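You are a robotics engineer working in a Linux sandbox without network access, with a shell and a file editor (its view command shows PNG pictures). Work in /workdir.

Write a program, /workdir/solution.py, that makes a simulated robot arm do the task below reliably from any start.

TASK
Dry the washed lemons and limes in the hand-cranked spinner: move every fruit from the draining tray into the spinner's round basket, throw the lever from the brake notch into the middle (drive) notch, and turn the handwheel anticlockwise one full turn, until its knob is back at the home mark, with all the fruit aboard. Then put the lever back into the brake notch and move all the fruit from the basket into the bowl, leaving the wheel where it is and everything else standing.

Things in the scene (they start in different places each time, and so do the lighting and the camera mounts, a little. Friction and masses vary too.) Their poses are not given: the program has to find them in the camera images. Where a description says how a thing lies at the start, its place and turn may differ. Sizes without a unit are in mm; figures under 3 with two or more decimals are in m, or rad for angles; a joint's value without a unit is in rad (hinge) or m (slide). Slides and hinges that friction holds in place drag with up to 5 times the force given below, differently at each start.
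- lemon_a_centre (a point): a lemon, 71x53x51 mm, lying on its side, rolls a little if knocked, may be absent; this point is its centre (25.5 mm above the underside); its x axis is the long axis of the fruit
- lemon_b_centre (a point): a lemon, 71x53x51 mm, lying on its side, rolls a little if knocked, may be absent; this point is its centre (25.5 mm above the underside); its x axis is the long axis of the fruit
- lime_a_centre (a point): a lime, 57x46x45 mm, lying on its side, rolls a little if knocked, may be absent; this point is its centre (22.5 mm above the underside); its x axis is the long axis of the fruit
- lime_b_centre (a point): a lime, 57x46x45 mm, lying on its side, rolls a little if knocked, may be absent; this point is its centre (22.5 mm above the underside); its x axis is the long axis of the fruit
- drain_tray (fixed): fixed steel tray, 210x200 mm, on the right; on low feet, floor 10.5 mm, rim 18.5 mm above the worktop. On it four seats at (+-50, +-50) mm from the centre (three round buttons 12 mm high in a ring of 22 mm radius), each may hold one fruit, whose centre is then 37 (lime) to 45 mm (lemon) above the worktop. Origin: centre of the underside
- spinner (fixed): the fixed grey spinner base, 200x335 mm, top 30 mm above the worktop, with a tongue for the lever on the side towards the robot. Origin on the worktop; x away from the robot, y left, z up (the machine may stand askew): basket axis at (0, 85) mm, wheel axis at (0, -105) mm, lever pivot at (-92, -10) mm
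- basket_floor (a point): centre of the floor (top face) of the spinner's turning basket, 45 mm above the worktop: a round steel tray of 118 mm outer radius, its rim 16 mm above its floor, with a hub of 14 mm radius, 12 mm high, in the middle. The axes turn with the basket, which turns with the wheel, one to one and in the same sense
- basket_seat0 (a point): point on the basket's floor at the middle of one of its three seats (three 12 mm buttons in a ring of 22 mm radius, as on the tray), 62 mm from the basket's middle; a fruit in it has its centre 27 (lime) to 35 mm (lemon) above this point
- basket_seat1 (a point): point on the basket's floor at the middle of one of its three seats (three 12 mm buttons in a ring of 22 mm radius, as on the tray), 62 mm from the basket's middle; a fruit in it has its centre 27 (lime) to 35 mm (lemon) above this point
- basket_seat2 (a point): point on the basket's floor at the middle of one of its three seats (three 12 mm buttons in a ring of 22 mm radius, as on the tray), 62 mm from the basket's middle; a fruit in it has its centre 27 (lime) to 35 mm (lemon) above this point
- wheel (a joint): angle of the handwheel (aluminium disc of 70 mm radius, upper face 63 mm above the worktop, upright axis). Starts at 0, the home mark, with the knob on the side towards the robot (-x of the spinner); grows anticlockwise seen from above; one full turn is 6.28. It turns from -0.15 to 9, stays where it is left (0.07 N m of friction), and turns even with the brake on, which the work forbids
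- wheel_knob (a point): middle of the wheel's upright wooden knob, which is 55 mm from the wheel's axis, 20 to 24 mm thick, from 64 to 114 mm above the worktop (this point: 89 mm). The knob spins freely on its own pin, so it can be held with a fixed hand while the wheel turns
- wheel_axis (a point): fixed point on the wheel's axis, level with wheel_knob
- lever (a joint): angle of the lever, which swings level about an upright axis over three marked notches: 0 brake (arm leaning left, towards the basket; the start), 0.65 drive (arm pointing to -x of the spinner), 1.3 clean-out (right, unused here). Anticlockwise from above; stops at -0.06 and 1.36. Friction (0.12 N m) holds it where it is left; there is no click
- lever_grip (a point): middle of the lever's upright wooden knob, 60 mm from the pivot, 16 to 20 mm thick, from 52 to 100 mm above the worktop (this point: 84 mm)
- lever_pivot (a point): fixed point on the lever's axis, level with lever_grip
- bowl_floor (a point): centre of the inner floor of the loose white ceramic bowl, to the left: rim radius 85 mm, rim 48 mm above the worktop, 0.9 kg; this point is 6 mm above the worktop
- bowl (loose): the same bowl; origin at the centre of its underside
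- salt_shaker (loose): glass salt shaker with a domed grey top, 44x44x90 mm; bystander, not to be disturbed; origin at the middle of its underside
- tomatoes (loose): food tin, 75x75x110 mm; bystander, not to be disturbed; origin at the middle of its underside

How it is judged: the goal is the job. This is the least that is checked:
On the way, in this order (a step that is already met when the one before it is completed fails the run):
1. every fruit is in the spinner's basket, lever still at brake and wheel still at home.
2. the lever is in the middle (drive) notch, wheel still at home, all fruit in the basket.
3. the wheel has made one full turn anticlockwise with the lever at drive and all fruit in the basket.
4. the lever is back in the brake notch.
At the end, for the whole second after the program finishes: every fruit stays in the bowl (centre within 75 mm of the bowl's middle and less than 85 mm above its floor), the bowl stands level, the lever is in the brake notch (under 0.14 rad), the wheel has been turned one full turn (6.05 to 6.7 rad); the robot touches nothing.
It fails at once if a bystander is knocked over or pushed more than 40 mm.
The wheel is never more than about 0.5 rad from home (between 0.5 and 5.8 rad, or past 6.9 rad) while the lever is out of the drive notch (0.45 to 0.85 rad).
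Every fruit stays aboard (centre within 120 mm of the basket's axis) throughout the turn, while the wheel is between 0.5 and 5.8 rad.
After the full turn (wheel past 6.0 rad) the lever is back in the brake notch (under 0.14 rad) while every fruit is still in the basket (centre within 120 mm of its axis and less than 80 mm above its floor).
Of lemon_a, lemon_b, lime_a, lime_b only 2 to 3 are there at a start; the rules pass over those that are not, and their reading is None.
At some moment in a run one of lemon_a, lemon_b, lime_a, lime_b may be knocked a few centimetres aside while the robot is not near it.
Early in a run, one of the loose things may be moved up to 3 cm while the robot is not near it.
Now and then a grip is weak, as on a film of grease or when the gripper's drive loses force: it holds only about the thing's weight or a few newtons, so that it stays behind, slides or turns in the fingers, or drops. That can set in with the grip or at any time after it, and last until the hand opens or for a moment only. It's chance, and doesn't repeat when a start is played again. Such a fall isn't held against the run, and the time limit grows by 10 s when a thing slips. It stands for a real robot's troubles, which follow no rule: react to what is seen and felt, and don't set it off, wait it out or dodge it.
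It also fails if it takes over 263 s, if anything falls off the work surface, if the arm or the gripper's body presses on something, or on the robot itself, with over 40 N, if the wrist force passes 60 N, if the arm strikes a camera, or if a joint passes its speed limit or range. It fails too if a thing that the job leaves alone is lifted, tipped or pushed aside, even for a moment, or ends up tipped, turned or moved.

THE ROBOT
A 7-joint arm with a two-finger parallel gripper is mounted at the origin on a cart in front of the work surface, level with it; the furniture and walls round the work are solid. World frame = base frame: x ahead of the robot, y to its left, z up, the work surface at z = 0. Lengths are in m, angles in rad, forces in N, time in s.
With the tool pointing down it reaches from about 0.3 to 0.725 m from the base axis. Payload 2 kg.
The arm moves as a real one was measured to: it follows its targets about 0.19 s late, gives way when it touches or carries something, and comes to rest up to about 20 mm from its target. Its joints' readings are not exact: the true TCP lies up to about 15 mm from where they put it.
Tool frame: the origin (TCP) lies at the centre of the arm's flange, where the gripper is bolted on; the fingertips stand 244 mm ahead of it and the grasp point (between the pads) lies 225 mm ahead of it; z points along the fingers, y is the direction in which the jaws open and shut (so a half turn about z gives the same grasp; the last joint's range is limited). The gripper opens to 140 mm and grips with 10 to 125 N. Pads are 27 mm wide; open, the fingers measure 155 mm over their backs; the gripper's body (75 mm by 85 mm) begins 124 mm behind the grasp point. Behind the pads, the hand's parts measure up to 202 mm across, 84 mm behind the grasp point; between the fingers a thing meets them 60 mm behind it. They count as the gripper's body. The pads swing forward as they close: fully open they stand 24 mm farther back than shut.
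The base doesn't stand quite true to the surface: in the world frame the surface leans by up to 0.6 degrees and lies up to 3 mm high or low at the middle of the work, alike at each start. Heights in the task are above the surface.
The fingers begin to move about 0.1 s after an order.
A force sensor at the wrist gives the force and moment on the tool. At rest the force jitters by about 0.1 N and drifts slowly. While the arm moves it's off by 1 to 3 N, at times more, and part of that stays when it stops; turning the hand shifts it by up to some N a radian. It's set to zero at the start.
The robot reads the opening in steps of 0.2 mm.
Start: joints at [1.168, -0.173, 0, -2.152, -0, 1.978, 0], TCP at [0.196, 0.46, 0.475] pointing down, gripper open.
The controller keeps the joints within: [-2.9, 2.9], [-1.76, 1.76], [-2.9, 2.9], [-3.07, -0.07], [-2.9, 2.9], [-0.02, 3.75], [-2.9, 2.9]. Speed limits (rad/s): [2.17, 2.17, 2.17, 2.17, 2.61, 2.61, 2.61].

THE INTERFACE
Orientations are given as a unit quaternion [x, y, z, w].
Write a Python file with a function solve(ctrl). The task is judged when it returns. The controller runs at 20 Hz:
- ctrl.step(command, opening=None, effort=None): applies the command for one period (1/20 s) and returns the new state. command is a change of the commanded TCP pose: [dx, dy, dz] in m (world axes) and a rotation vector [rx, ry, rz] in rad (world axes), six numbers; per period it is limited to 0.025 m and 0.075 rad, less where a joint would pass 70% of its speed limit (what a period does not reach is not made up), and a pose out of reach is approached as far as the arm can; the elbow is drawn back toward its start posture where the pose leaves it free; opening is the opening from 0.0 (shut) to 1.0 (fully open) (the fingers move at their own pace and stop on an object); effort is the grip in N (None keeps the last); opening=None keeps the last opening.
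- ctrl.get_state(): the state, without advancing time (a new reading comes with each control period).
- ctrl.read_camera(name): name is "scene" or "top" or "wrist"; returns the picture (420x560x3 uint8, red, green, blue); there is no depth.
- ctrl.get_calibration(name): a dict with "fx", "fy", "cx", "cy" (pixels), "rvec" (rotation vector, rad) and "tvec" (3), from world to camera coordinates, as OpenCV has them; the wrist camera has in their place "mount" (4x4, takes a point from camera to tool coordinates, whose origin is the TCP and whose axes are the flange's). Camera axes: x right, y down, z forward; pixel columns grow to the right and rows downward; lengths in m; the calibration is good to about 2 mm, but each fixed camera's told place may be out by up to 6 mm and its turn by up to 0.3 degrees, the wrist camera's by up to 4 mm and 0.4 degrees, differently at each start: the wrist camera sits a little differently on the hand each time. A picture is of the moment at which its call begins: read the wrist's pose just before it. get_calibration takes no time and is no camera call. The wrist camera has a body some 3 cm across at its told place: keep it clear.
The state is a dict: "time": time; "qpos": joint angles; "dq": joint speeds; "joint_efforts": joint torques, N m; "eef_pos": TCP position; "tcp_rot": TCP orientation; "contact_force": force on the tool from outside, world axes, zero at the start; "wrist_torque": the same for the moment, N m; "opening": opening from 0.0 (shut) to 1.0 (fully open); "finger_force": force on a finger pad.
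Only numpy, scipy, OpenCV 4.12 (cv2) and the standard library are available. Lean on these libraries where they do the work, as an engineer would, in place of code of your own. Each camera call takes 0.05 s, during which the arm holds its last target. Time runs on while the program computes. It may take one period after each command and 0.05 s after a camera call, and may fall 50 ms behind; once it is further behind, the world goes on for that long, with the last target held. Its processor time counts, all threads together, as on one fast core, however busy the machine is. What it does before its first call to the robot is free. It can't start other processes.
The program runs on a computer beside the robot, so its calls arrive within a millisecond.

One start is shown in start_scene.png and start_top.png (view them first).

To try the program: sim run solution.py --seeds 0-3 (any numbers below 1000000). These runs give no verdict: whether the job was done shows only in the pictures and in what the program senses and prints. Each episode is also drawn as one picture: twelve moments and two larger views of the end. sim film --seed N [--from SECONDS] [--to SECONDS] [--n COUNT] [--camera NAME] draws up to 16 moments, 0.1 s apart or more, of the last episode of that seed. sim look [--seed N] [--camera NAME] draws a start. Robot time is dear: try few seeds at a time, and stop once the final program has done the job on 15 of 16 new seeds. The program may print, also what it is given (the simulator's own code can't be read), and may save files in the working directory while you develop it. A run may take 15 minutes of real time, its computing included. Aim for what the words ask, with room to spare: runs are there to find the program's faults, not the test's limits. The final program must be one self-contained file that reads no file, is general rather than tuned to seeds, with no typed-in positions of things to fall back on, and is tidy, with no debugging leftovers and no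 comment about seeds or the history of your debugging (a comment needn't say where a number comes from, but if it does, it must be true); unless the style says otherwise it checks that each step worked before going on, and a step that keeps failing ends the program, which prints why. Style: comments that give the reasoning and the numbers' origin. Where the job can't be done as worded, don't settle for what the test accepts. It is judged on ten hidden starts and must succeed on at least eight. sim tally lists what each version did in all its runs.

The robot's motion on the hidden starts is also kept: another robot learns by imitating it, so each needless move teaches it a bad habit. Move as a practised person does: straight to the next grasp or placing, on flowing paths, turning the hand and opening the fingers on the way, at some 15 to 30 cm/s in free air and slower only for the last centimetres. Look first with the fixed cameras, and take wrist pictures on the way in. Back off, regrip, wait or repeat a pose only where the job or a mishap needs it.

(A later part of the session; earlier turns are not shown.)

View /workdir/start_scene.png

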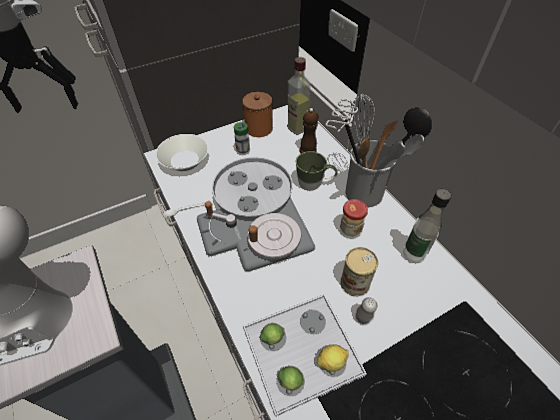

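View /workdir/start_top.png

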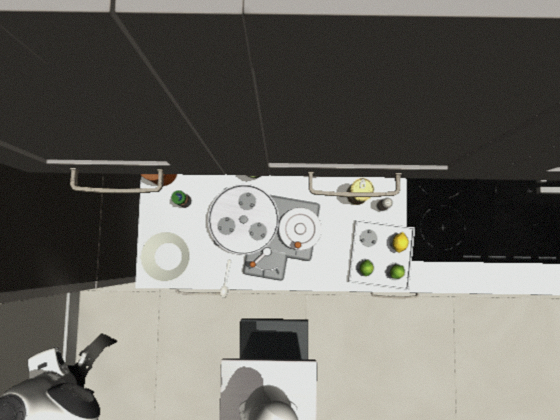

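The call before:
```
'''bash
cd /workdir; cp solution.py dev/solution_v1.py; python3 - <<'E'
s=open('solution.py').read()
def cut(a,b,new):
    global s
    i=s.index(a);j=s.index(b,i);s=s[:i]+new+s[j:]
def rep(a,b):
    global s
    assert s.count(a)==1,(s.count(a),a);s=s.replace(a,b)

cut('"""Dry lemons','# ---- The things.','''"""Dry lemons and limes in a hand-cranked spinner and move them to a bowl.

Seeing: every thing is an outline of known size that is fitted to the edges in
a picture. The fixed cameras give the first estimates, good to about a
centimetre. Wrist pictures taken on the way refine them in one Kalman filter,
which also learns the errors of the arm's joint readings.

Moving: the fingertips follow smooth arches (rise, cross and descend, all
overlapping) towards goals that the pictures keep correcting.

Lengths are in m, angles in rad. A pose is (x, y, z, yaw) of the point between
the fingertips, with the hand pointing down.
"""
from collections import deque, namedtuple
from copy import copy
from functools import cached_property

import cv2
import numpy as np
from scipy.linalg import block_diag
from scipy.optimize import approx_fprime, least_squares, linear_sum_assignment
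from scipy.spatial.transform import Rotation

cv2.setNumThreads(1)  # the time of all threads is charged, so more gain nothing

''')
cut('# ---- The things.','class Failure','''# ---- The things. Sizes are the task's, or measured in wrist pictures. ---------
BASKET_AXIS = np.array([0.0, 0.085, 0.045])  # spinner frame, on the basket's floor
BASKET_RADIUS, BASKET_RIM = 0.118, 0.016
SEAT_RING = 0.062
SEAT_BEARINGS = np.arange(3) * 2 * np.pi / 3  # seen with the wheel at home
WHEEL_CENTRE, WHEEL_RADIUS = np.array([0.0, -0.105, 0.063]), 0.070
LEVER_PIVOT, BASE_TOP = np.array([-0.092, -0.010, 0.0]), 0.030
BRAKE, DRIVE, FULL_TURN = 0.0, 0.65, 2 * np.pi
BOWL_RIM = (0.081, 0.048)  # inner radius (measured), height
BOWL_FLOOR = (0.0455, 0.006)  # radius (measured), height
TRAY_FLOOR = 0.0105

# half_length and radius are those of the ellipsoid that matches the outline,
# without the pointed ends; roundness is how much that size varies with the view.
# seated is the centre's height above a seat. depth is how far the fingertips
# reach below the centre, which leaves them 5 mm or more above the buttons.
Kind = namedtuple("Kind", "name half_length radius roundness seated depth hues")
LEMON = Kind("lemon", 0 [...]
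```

```text
init 0.780925491
0.4   8ms 0 e [9.7 9.3 1.5] dq [0. 0. 0. 0. 0. 0. 0.] w 0.00 - -
0.6   6ms 0 e [9.7 9.3 1.5] dq [0. 0. 0. 0. 0. 0. 0.] w 0.00 - -
0.9   6ms 0 e [9.7 9.2 1.4] dq [0. 0. 0. 0. 0. 0. 0.] w 0.00 - -
1.1  10ms 0 e [9.5 8.7 1.5] dq [0. 0. 0. 0. 0. 0. 0.] w 0.00 - -
1.4  10ms 0 e [9.  7.8 1.8] dq [0. 0. 0. 0. 0. 0. 0.] w 0.00 - -
1.6  11ms 0 e [8.6 7.  2.1] dq [0. 0. 0. 0. 0. 0. 0.] w 0.00 - -
1.9  40ms 1 e [-1.2  2.7 -3.5] dq [ 3.  5. -3. -8.  6. -3. -2.] w -0.00 - -
2.1  22ms 1 e [-0.8  2.2 -2.4] dq [ 3.  8. -4. -6.  7. -2. -6.] w -0.00 - -
2.4  21ms 1 e [-0.4  1.6 -1.8] dq [ 3.  8. -5. -5.  7. -3. -7.] w -0.00 - -
2.6  24ms 1 e [-0.4  1.6 -1.5] dq [  2.   6.  -3.  -7.   8.  -3. -10.] w -0.00 - -
2.9  24ms 1 e [-0.4  1.5 -0.8] dq [  2.   5.  -2.  -6.  10.  -4. -12.] w -0.00 - -
3.1  38ms 1 e [-0.5  1.4  0.1] dq [  1.   5.  -0.  -6.  11.  -5. -14.] w -0.00 - [ 435. -327.   38.  100.]
3.4  33ms 1 e [-0.5  1.2  0.7] dq [  1.   5.  -1.  -6.  11.  -5. -14.] w -0.00 [ 538. -428.   44.   99.] [ 435. -326.   39.  100.]
3.6  32ms 1 e [-0.7  0.7  1.7] dq [  1.   5.  -1.  -7.  11.  -3. -15.] w -0.00 [ 537. -427.   45.   97.] [ 434. -326.   39.  100.]
3.9  33ms 1 e [-0.6  0.5  2.8] dq [  1.   5.  -1.  -7.  11.  -3. -15.] w -0.00 [ 537. -426.   45.   97.] [ 434. -326.   39.  100.]
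4.1  32ms 1 e [-0.3  0.3  3. ] dq [  0.   6.  -0.  -7.  11.  -2. -15.] w -0.00 [ 537. -426.   45.   97.] [ 435. -326.   39.  100.]
5.5  20ms 1 e [-0.2 -0.2  2.9] dq [  0.   6.  -0.  -7.  11.  -2. -15.] w -0.00 - -
5.7  19ms 1 e [-0.2  0.3  2.1] dq [ -0.   8.   1.  -7.  12.  -2. -15.] w -0.00 [ 538. -426.   46.   97.] -
6.0  20ms 1 e [-0.2  0.4  1.9] dq [ -0.   8.   1.  -7.  12.  -2. -15.] w -0.00 [ 537. -426.   46.   97.] -
6.2  18ms 1 e [-0.2  0.5  1.8] dq [ -0.   8.   1.  -7.  12.  -2. -15.] w -0.00 [ 537. -425.   47.   97.] -
6.5  18ms 1 e [-0.3  0.8  1.5] dq [ -0.   8.   1.  -7.  12.  -2. -15.] w -0.00 [ 536. -425.   47.   96.] -
6.7  19ms 1 e [-0.3  1.   1.1] dq [ -0.   9.   1.  -7.  12.  -2. -15.] w -0.00 [ 536. -426.   47.   96.] -
7.5  20ms 1 e [-0.2  1.   0.8] dq [ -1.   9.   2.  -6.  14.  -3. -18.] w 0.00 - -
9.4  31ms 1 e [0.  0.2 0.1] dq [ -6.  10.   5.  -6.  18.  -4. -23.] w 0.00 - [553.  -1.  68. 100.]
10.1  35ms 1 e [-0.1  0.4  0.2] dq [ -6.  10.   5.  -6.  19.  -4. -24.] w 0.00 - [554.  -1.  68. 100.]
10.9  34ms 1 e [0.3 0.4 0.4] dq [ -6.   9.   6.  -6.  19.  -5. -24.] w -0.00 - -
11.6  24ms 1 e [0.3 0.3 0.3] dq [ -7.   9.   6.  -6.  19.  -4. -25.] w -0.00 [ 536. -424.   47.   96.] -
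13.5   5ms 1 e [0.5 0.2 0.2] dq [ -7.  10.   6.  -6.  19.  -4. -25.] w -0.00 - -
14.2   6ms 1 e [0.4 0.4 0.3] dq [ -7.  10.   6.  -6.  19.  -4. -25.] w -0.00 - -
15.0  35ms 1 e [0.  0.3 0.3] dq [ -7.   9.   6.  -6.  19.  -4. -25.] w -0.00 - [553.   1.  69.  99.]
15.7  23ms 1 e [-0.1  0.3  0.2] dq [ -7.   9.   6.  -6.  19.  -5. -25.] w -0.00 - -
17.2  40ms 1 e [ 0.1  0.2 -0.2] dq [-10.   9.   7.  -6.  19.  -4. -25.] w -0.01 [550. 101.  81.  97.] -
18.0  14ms 1 e [ 0.   0.3 -0.1] dq [-10.   9.   7.  -6.  19.  -4. -25.] w -0.00 - -
23.6  18ms 1 e [0.5 0.1 0.1] dq [-10.   9.   7.  -6.  19.  -4. -25.] w 0.00 - -
24.3  24ms 1 e [ 0.2  0.2 -0. ] dq [-10.   9.   7.  -6.  19.  -4. -25.] w 0.01 - -
31.7  23ms 1 e [ 0.1  0.1 -0.1] dq [-10.   9.   6.  -6.  19.  -4. -25.] w 6.26 - [556.  -2.  69.  99.]
32.5  28ms 1 e [ 0.3  0.4 -0. ] dq [ -9.  10.   6.  -6.  19.  -4. -25.] w 6.35 - [556.  -3.  69.  99.]
33.2  14ms 1 e [0.3 0.4 0.1] dq [-10.   9.   7.  -6.  19.  -3. -25.] w 6.35 - -
37.8  22ms 1 e [ 0.4 -0.1  0.3] dq [ -9.   9.   6.  -5.  19.  -3. -25.] w 6.35 [548.  98.  77.  99.] -
38.5  32ms 1 e [0.2 0.2 0.4] dq [ -9.   9.   6.  -6.  19.  -4. -25.] w 6.35 - [556.  -3.  70.  99.]
40.5  16ms 1 e [0.3 0.3 0.1] dq [ -8.   9.   5.  -6.  19.  -4. -25.] w 6.36 - -
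41.3  24ms 1 e [ 0.   0.2 -0.1] dq [ -8.  10.   5.  -6.  19.  -4. -25.] w 6.36 - -
42.0  30ms 1 e [-0.1  0.2 -0.1] dq [ -9.   9.   6.  -6.  19.  -4. -25.] w 6.37 [547.  98.  77.  98.] -
42.8  32ms 1 e [-0.2 -0.1 -0.3] dq [ -9.   9.   6.  -6.  19.  -4. -25.] w 6.37 [546.  98.  78.  98.] -
44.3  38ms 1 e [ 0.  -0.4 -0.4] dq [-10.   9.   6.  -6.  19.  -4. -25.] w 6.37 - [552. 323.  30.  99.]
45.0  58ms 1 e [-0.1  0.2 -0.1] dq [-10.   9.   6.  -6.  19.  -4. -25.] w 6.37 [546.  97.  78.  98.] [544. 345.  17.  98.]
47.0  47ms 1 e [ 0.2  0.  -0.2] dq [-11.   9.   6.  -6.  19.  -4. -25.] w 6.38 - [532. 350.  15.  98.]
47.7  41ms 1 e [ 0.1  0.1 -0.3] dq [-11.   9.   6.  -6.  19.  -4. -25.] w 6.38 - [532. 349.  16.  98.]
48.5  20ms 1 e [-0.   0.1 -0.2] dq [-11.   9.   6.  -6.  18.  -4. -25.] w 6.38 - -
49.2  20ms 1 e [ 0.2 -0.1 -0.2] dq [-11.   9.   6.  -6.  18.  -4. -25.] w 6.39 - -
50.5  24ms 1 e [ 0.4 -0.2 -0.3] dq [-12.   9.   6.  -6.  18.  -4. -25.] w 6.39 [515. 292.  30.  98.] -
51.3  62ms 1 e [ 0.2 -0.1 -0.2] dq [-12.   8.   6.  -6.  19.  -4. -25.] w 6.38 [515. 292.  30.  98.] [532. 343.  20.  97.]
[25.1 42.3 71.5] [ 588.3  -36.     0.3   24.    -7.9   -5.2 6382.2] [523.2 317.7  -5.1]
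init 0.790453393
0.4  11ms 0 e [11.4 -6.5  2.8] dq [0. 0. 0. 0. 0. 0. 0.] w 0.00 - - -
0.6  12ms 0 e [11.4 -6.5  2.8] dq [0. 0. 0. 0. 0. 0. 0.] w 0.00 - - -
0.9  10ms 0 e [11.4 -6.6  2.7] dq [0. 0. 0. 0. 0. 0. 0.] w 0.00 - - -
1.1  10ms 0 e [11.3 -7.3  2.8] dq [0. 0. 0. 0. 0. 0. 0.] w 0.00 - - -
1.4  11ms 0 e [11.  -8.2  3. ] dq [0. 0. 0. 0. 0. 0. 0.] w 0.00 - - -
1.6  10ms 0 e [10.7 -9.2  3.3] dq [0. 0. 0. 0. 0. 0. 0.] w 0.00 - - -
1.9  10ms 0 e [ 10.3 -10.2   3.6] dq [0. 0. 0. 0. 0. 0. 0.] w 0.00 - - -
2.1   9ms 0 e [  9.8 -11.4   4. ] dq [0. 0. 0. 0. 0. 0. 0.] w 0.00 - - -
2.4  10ms 0 e [  9.1 -12.6   4.4] dq [0. 0. 0. 0. 0. 0. 0.] w 0.00 - - -
2.6  44ms 1 e [-0.7  2.7 -0.3] dq [ 8.  2.  3. -9.  5. -4. -2.] w -0.01 - - -
2.9  27ms 1 e [-0.9  1.9  1.1] dq [ 8.  2. -1. -8.  8. -3. -5.] w -0.00 - - -
3.1  28ms 1 e [-0.3  1.4  1.8] dq [ 8.  1. -2. -8.  9. -6. -8.] w 0.00 - - -
3.4  34ms 1 e [-0.3  1.   2.2] dq [  9.   1.  -1.  -9.   9.  -6. -10.] w 0.00 [ 539. -318.   44.   97.] - -
3.6  36ms 1 e [-0.3  0.8  2.2] dq [  8.   2.   1.  -9.  11.  -5. -13.] w -0.00 [ 539. -317.   44.   96.] - -
3.9  34ms 1 e [-0.2  0.7  2.7] dq [  8.   3.   2.  -9.  12.  -4. -14.] w -0.00 [ 539. -314.   46.   96.] - [ 540. -414.   39.  100.]
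4.1  32ms 1 e [-0.1  0.5  2.7] dq [  7.   4.   3.  -9.  13.  -3. -15.] w -0.00 [ 539. -313.   46.   97.] - [ 540. -413.   40.  100.]
5.5   8ms 1 e [-0.   0.3  2.6] dq [  7.   4.   3.  -9.  13.  -3. -15.] w -0.00 - - -
5.8   7ms 1 e [-0.   0.3  2.6] dq [  7.   4.   3.  -9.  13.  -3. -15.] w -0.00 - - -
6.0   7ms 1 e [-0.   0.3  2.6] dq [  7.   4.   3.  -9.  13.  -3. -15.] w -0.00 - - -
6.3  10ms 1 e [-0.1  0.4  2.6] dq [  7.   4.   3.  -9.  13.  -3. -15.] w -0.00 - - -
6.5  33ms 1 e [-0.4  0.3  1.9] dq [  7.   4.   3. -10.  13.  -3. -15.] w -0.00 - [ 438. -415.   38.  100.] -
6.8  31ms 1 e [-0.2  0.4  1.1] dq [  5.   6.   5.  -8.  15.  -3. -17.] w -0.00 - [ 439. -414.   38.  100.] -
7.8  19ms 1 e [-0.   0.6  0.6] dq [  4.   6.   5.  -9.  16.  -3. -19.] w -0.00 - - -
10.2  26ms 1 e [ 0.1  0.4 -0.1] dq [  1.   7.   7.  -9.  18.  -3. -23.] w 0.00 - - -
11.4  30ms 1 e [-0.2  0.8  0.2] dq [ -0.   8.   7.  -8.  18.  -3. -22.] w 0.00 - [ 440. -412.   40.  100.] [ 540. -411.   41.  100.]
13.8  21ms 1 e [-0.4  0.6  0.4] dq [ -0.   8.   7.  -8.  18.  -3. -22.] w 0.00 - [ 439. -413.   39.   99.] -
15.1  27ms 1 e [-0.2  0.4 -0. ] dq [  0.   8.   6.  -8.  17.  -3. -22.] w 0.00 - - -
16.3  38ms 1 e [-0.1  0.1 -0.3] dq [  0.   8.   7.  -7.  17.  -3. -22.] w 0.00 [559.  28.  78.  97.] - -
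18.7  28ms 1 e [-0.   0.2 -0.3] dq [ -2.   7.   7.  -7.  18.  -3. -22.] w 0.00 - - -
19.9  48ms 1 e [0.2 0.4 0.1] dq [ -2.   7.   7.  -7.  18.  -3. -22.] w 0.01 - [ 439. -414.   39.   99.] [543. 130.  71. 100.]
22.0   7ms 1 e [-0.1  0.3  0.1] dq [ -1.   8.   6.  -7.  17.  -3. -22.] w 0.01 - - -
23.3  43ms 1 e [ 0.1  0.4 -0.2] dq [ -1.   8.   6.  -7.  17.  -4. -22.] w 0.01 [560.  25.  76.  97.] - [543. 129.  71. 100.]
24.5  50ms 1 e [ 0.   0.2 -0.3] dq [ -1.   8.   6.  -7.  17.  -4. -22.] w 0.00 [560.  25.  76.  97.] - [544. 130.  71. 100.]
26.9  60ms 1 e [-0.   0.  -0.4] dq [ -4.   7.   6.  -7.  18.  -4. -22.] w -0.00 [560.  24.  76.  97.] [643.  92.  69.  99.] [544. 129.  70.  99.]
32.9  23ms 1 e [0.3 0.1 0.3] dq [ -4.   7.   6.  -6.  18.  -4. -22.] w 0.01 - - -
40.7  46ms 1 e [ 0.   0.3 -0.2] dq [ -4.   8.   6.  -6.  18.  -4. -22.] w 6.35 - - -
42.0  59ms 1 e [0.2 0.4 0.1] dq [ -3.   8.   6.  -6.  18.  -4. -22.] w 6.36 - - [541. 124.  70.  99.]
47.6  32ms 1 e [0.1 0.1 0.2] dq [ -2.   7.   6.  -6.  18.  -4. -22.] w 6.36 - - [541. 124.  70.  99.]
49.4  35ms 1 e [-0.   0.2 -0. ] dq [ -2.   7.   5.  -6.  17.  -4. -22.] w 6.37 - - [540. 123.  70.  99.]
50.7  46ms 1 e [-0.   0.1 -0.1] dq [ -2.   7.   5.  -6.  17.  -4. -22.] w 6.37 - - [540. 123.  70.  99.]
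52.5  46ms 1 e [-0.2 -0.  -0.1] dq [ -3.   7.   5.  -6.  17.  -4. -22.] w 6.37 [546. 330.  30.  97.] - -
53.8  67ms 1 e [ 0.   0.1 -0. ] dq [ -4.   7.   5.  -6.  17.  -4. -22.] w 6.37 - [640.  96.  71.  99.] [540. 123.  70.  99.]
56.2  22ms 1 e [-0.1  0.3  0.1] dq [ -4.   7.   6.  -6.  17.  -4. -22.] w 6.36 - - -
57.5  33ms 1 e [0.1 0.1 0.2] dq [ -4.   7.   6.  -6.  17.  -4. -22.] w 6.37 - [641.  96.  72.  99.] -
60.0  37ms 0 e [-0.2  0.2 -0. ] dq [ -4.   7.   6.  -7.  17.  -4. -22.] w 6.37 - - [523. 297.  26.  99.]
61.3  64ms 1 e [ 0.  -0.1 -0.1] dq [ -4.   7.   6.  -7.  18.  -4. -22.] w 6.37 [550. 347.  25.  96.] [640.  96.  72.  99.] [523. 297.  26.  99.]
63.8  53ms 1 e [ 0.1 -0.2 -0.2] dq [ -5.   7.   6.  -6.  18.  -4. -22.] w 6.36 [550. 347.  26.  96.] - [523. 298.  26.  99.]
65.6  40ms 1 e [-0.  -0.   0.1] dq [ -6.   7.   7.  -6.  18.  -4. -22.] w 6.36 - [589. 324.  54.  99.] [523. 297.  26.  99.]
66.8  74ms 1 e [ 0.2 -0.2  0.1] dq [ -6.   7.   7.  -6.  18.  -4. -22.] w 6.36 [548. 344.  27.  96.] [591. 330.  53.  98.] [523. 296.  26.  99.]
[37. 60. 85.] [ 602.    -4.2    1.   176.    -7.7   -5.9 6365.7] [532.4 323.2  -3.6]
```

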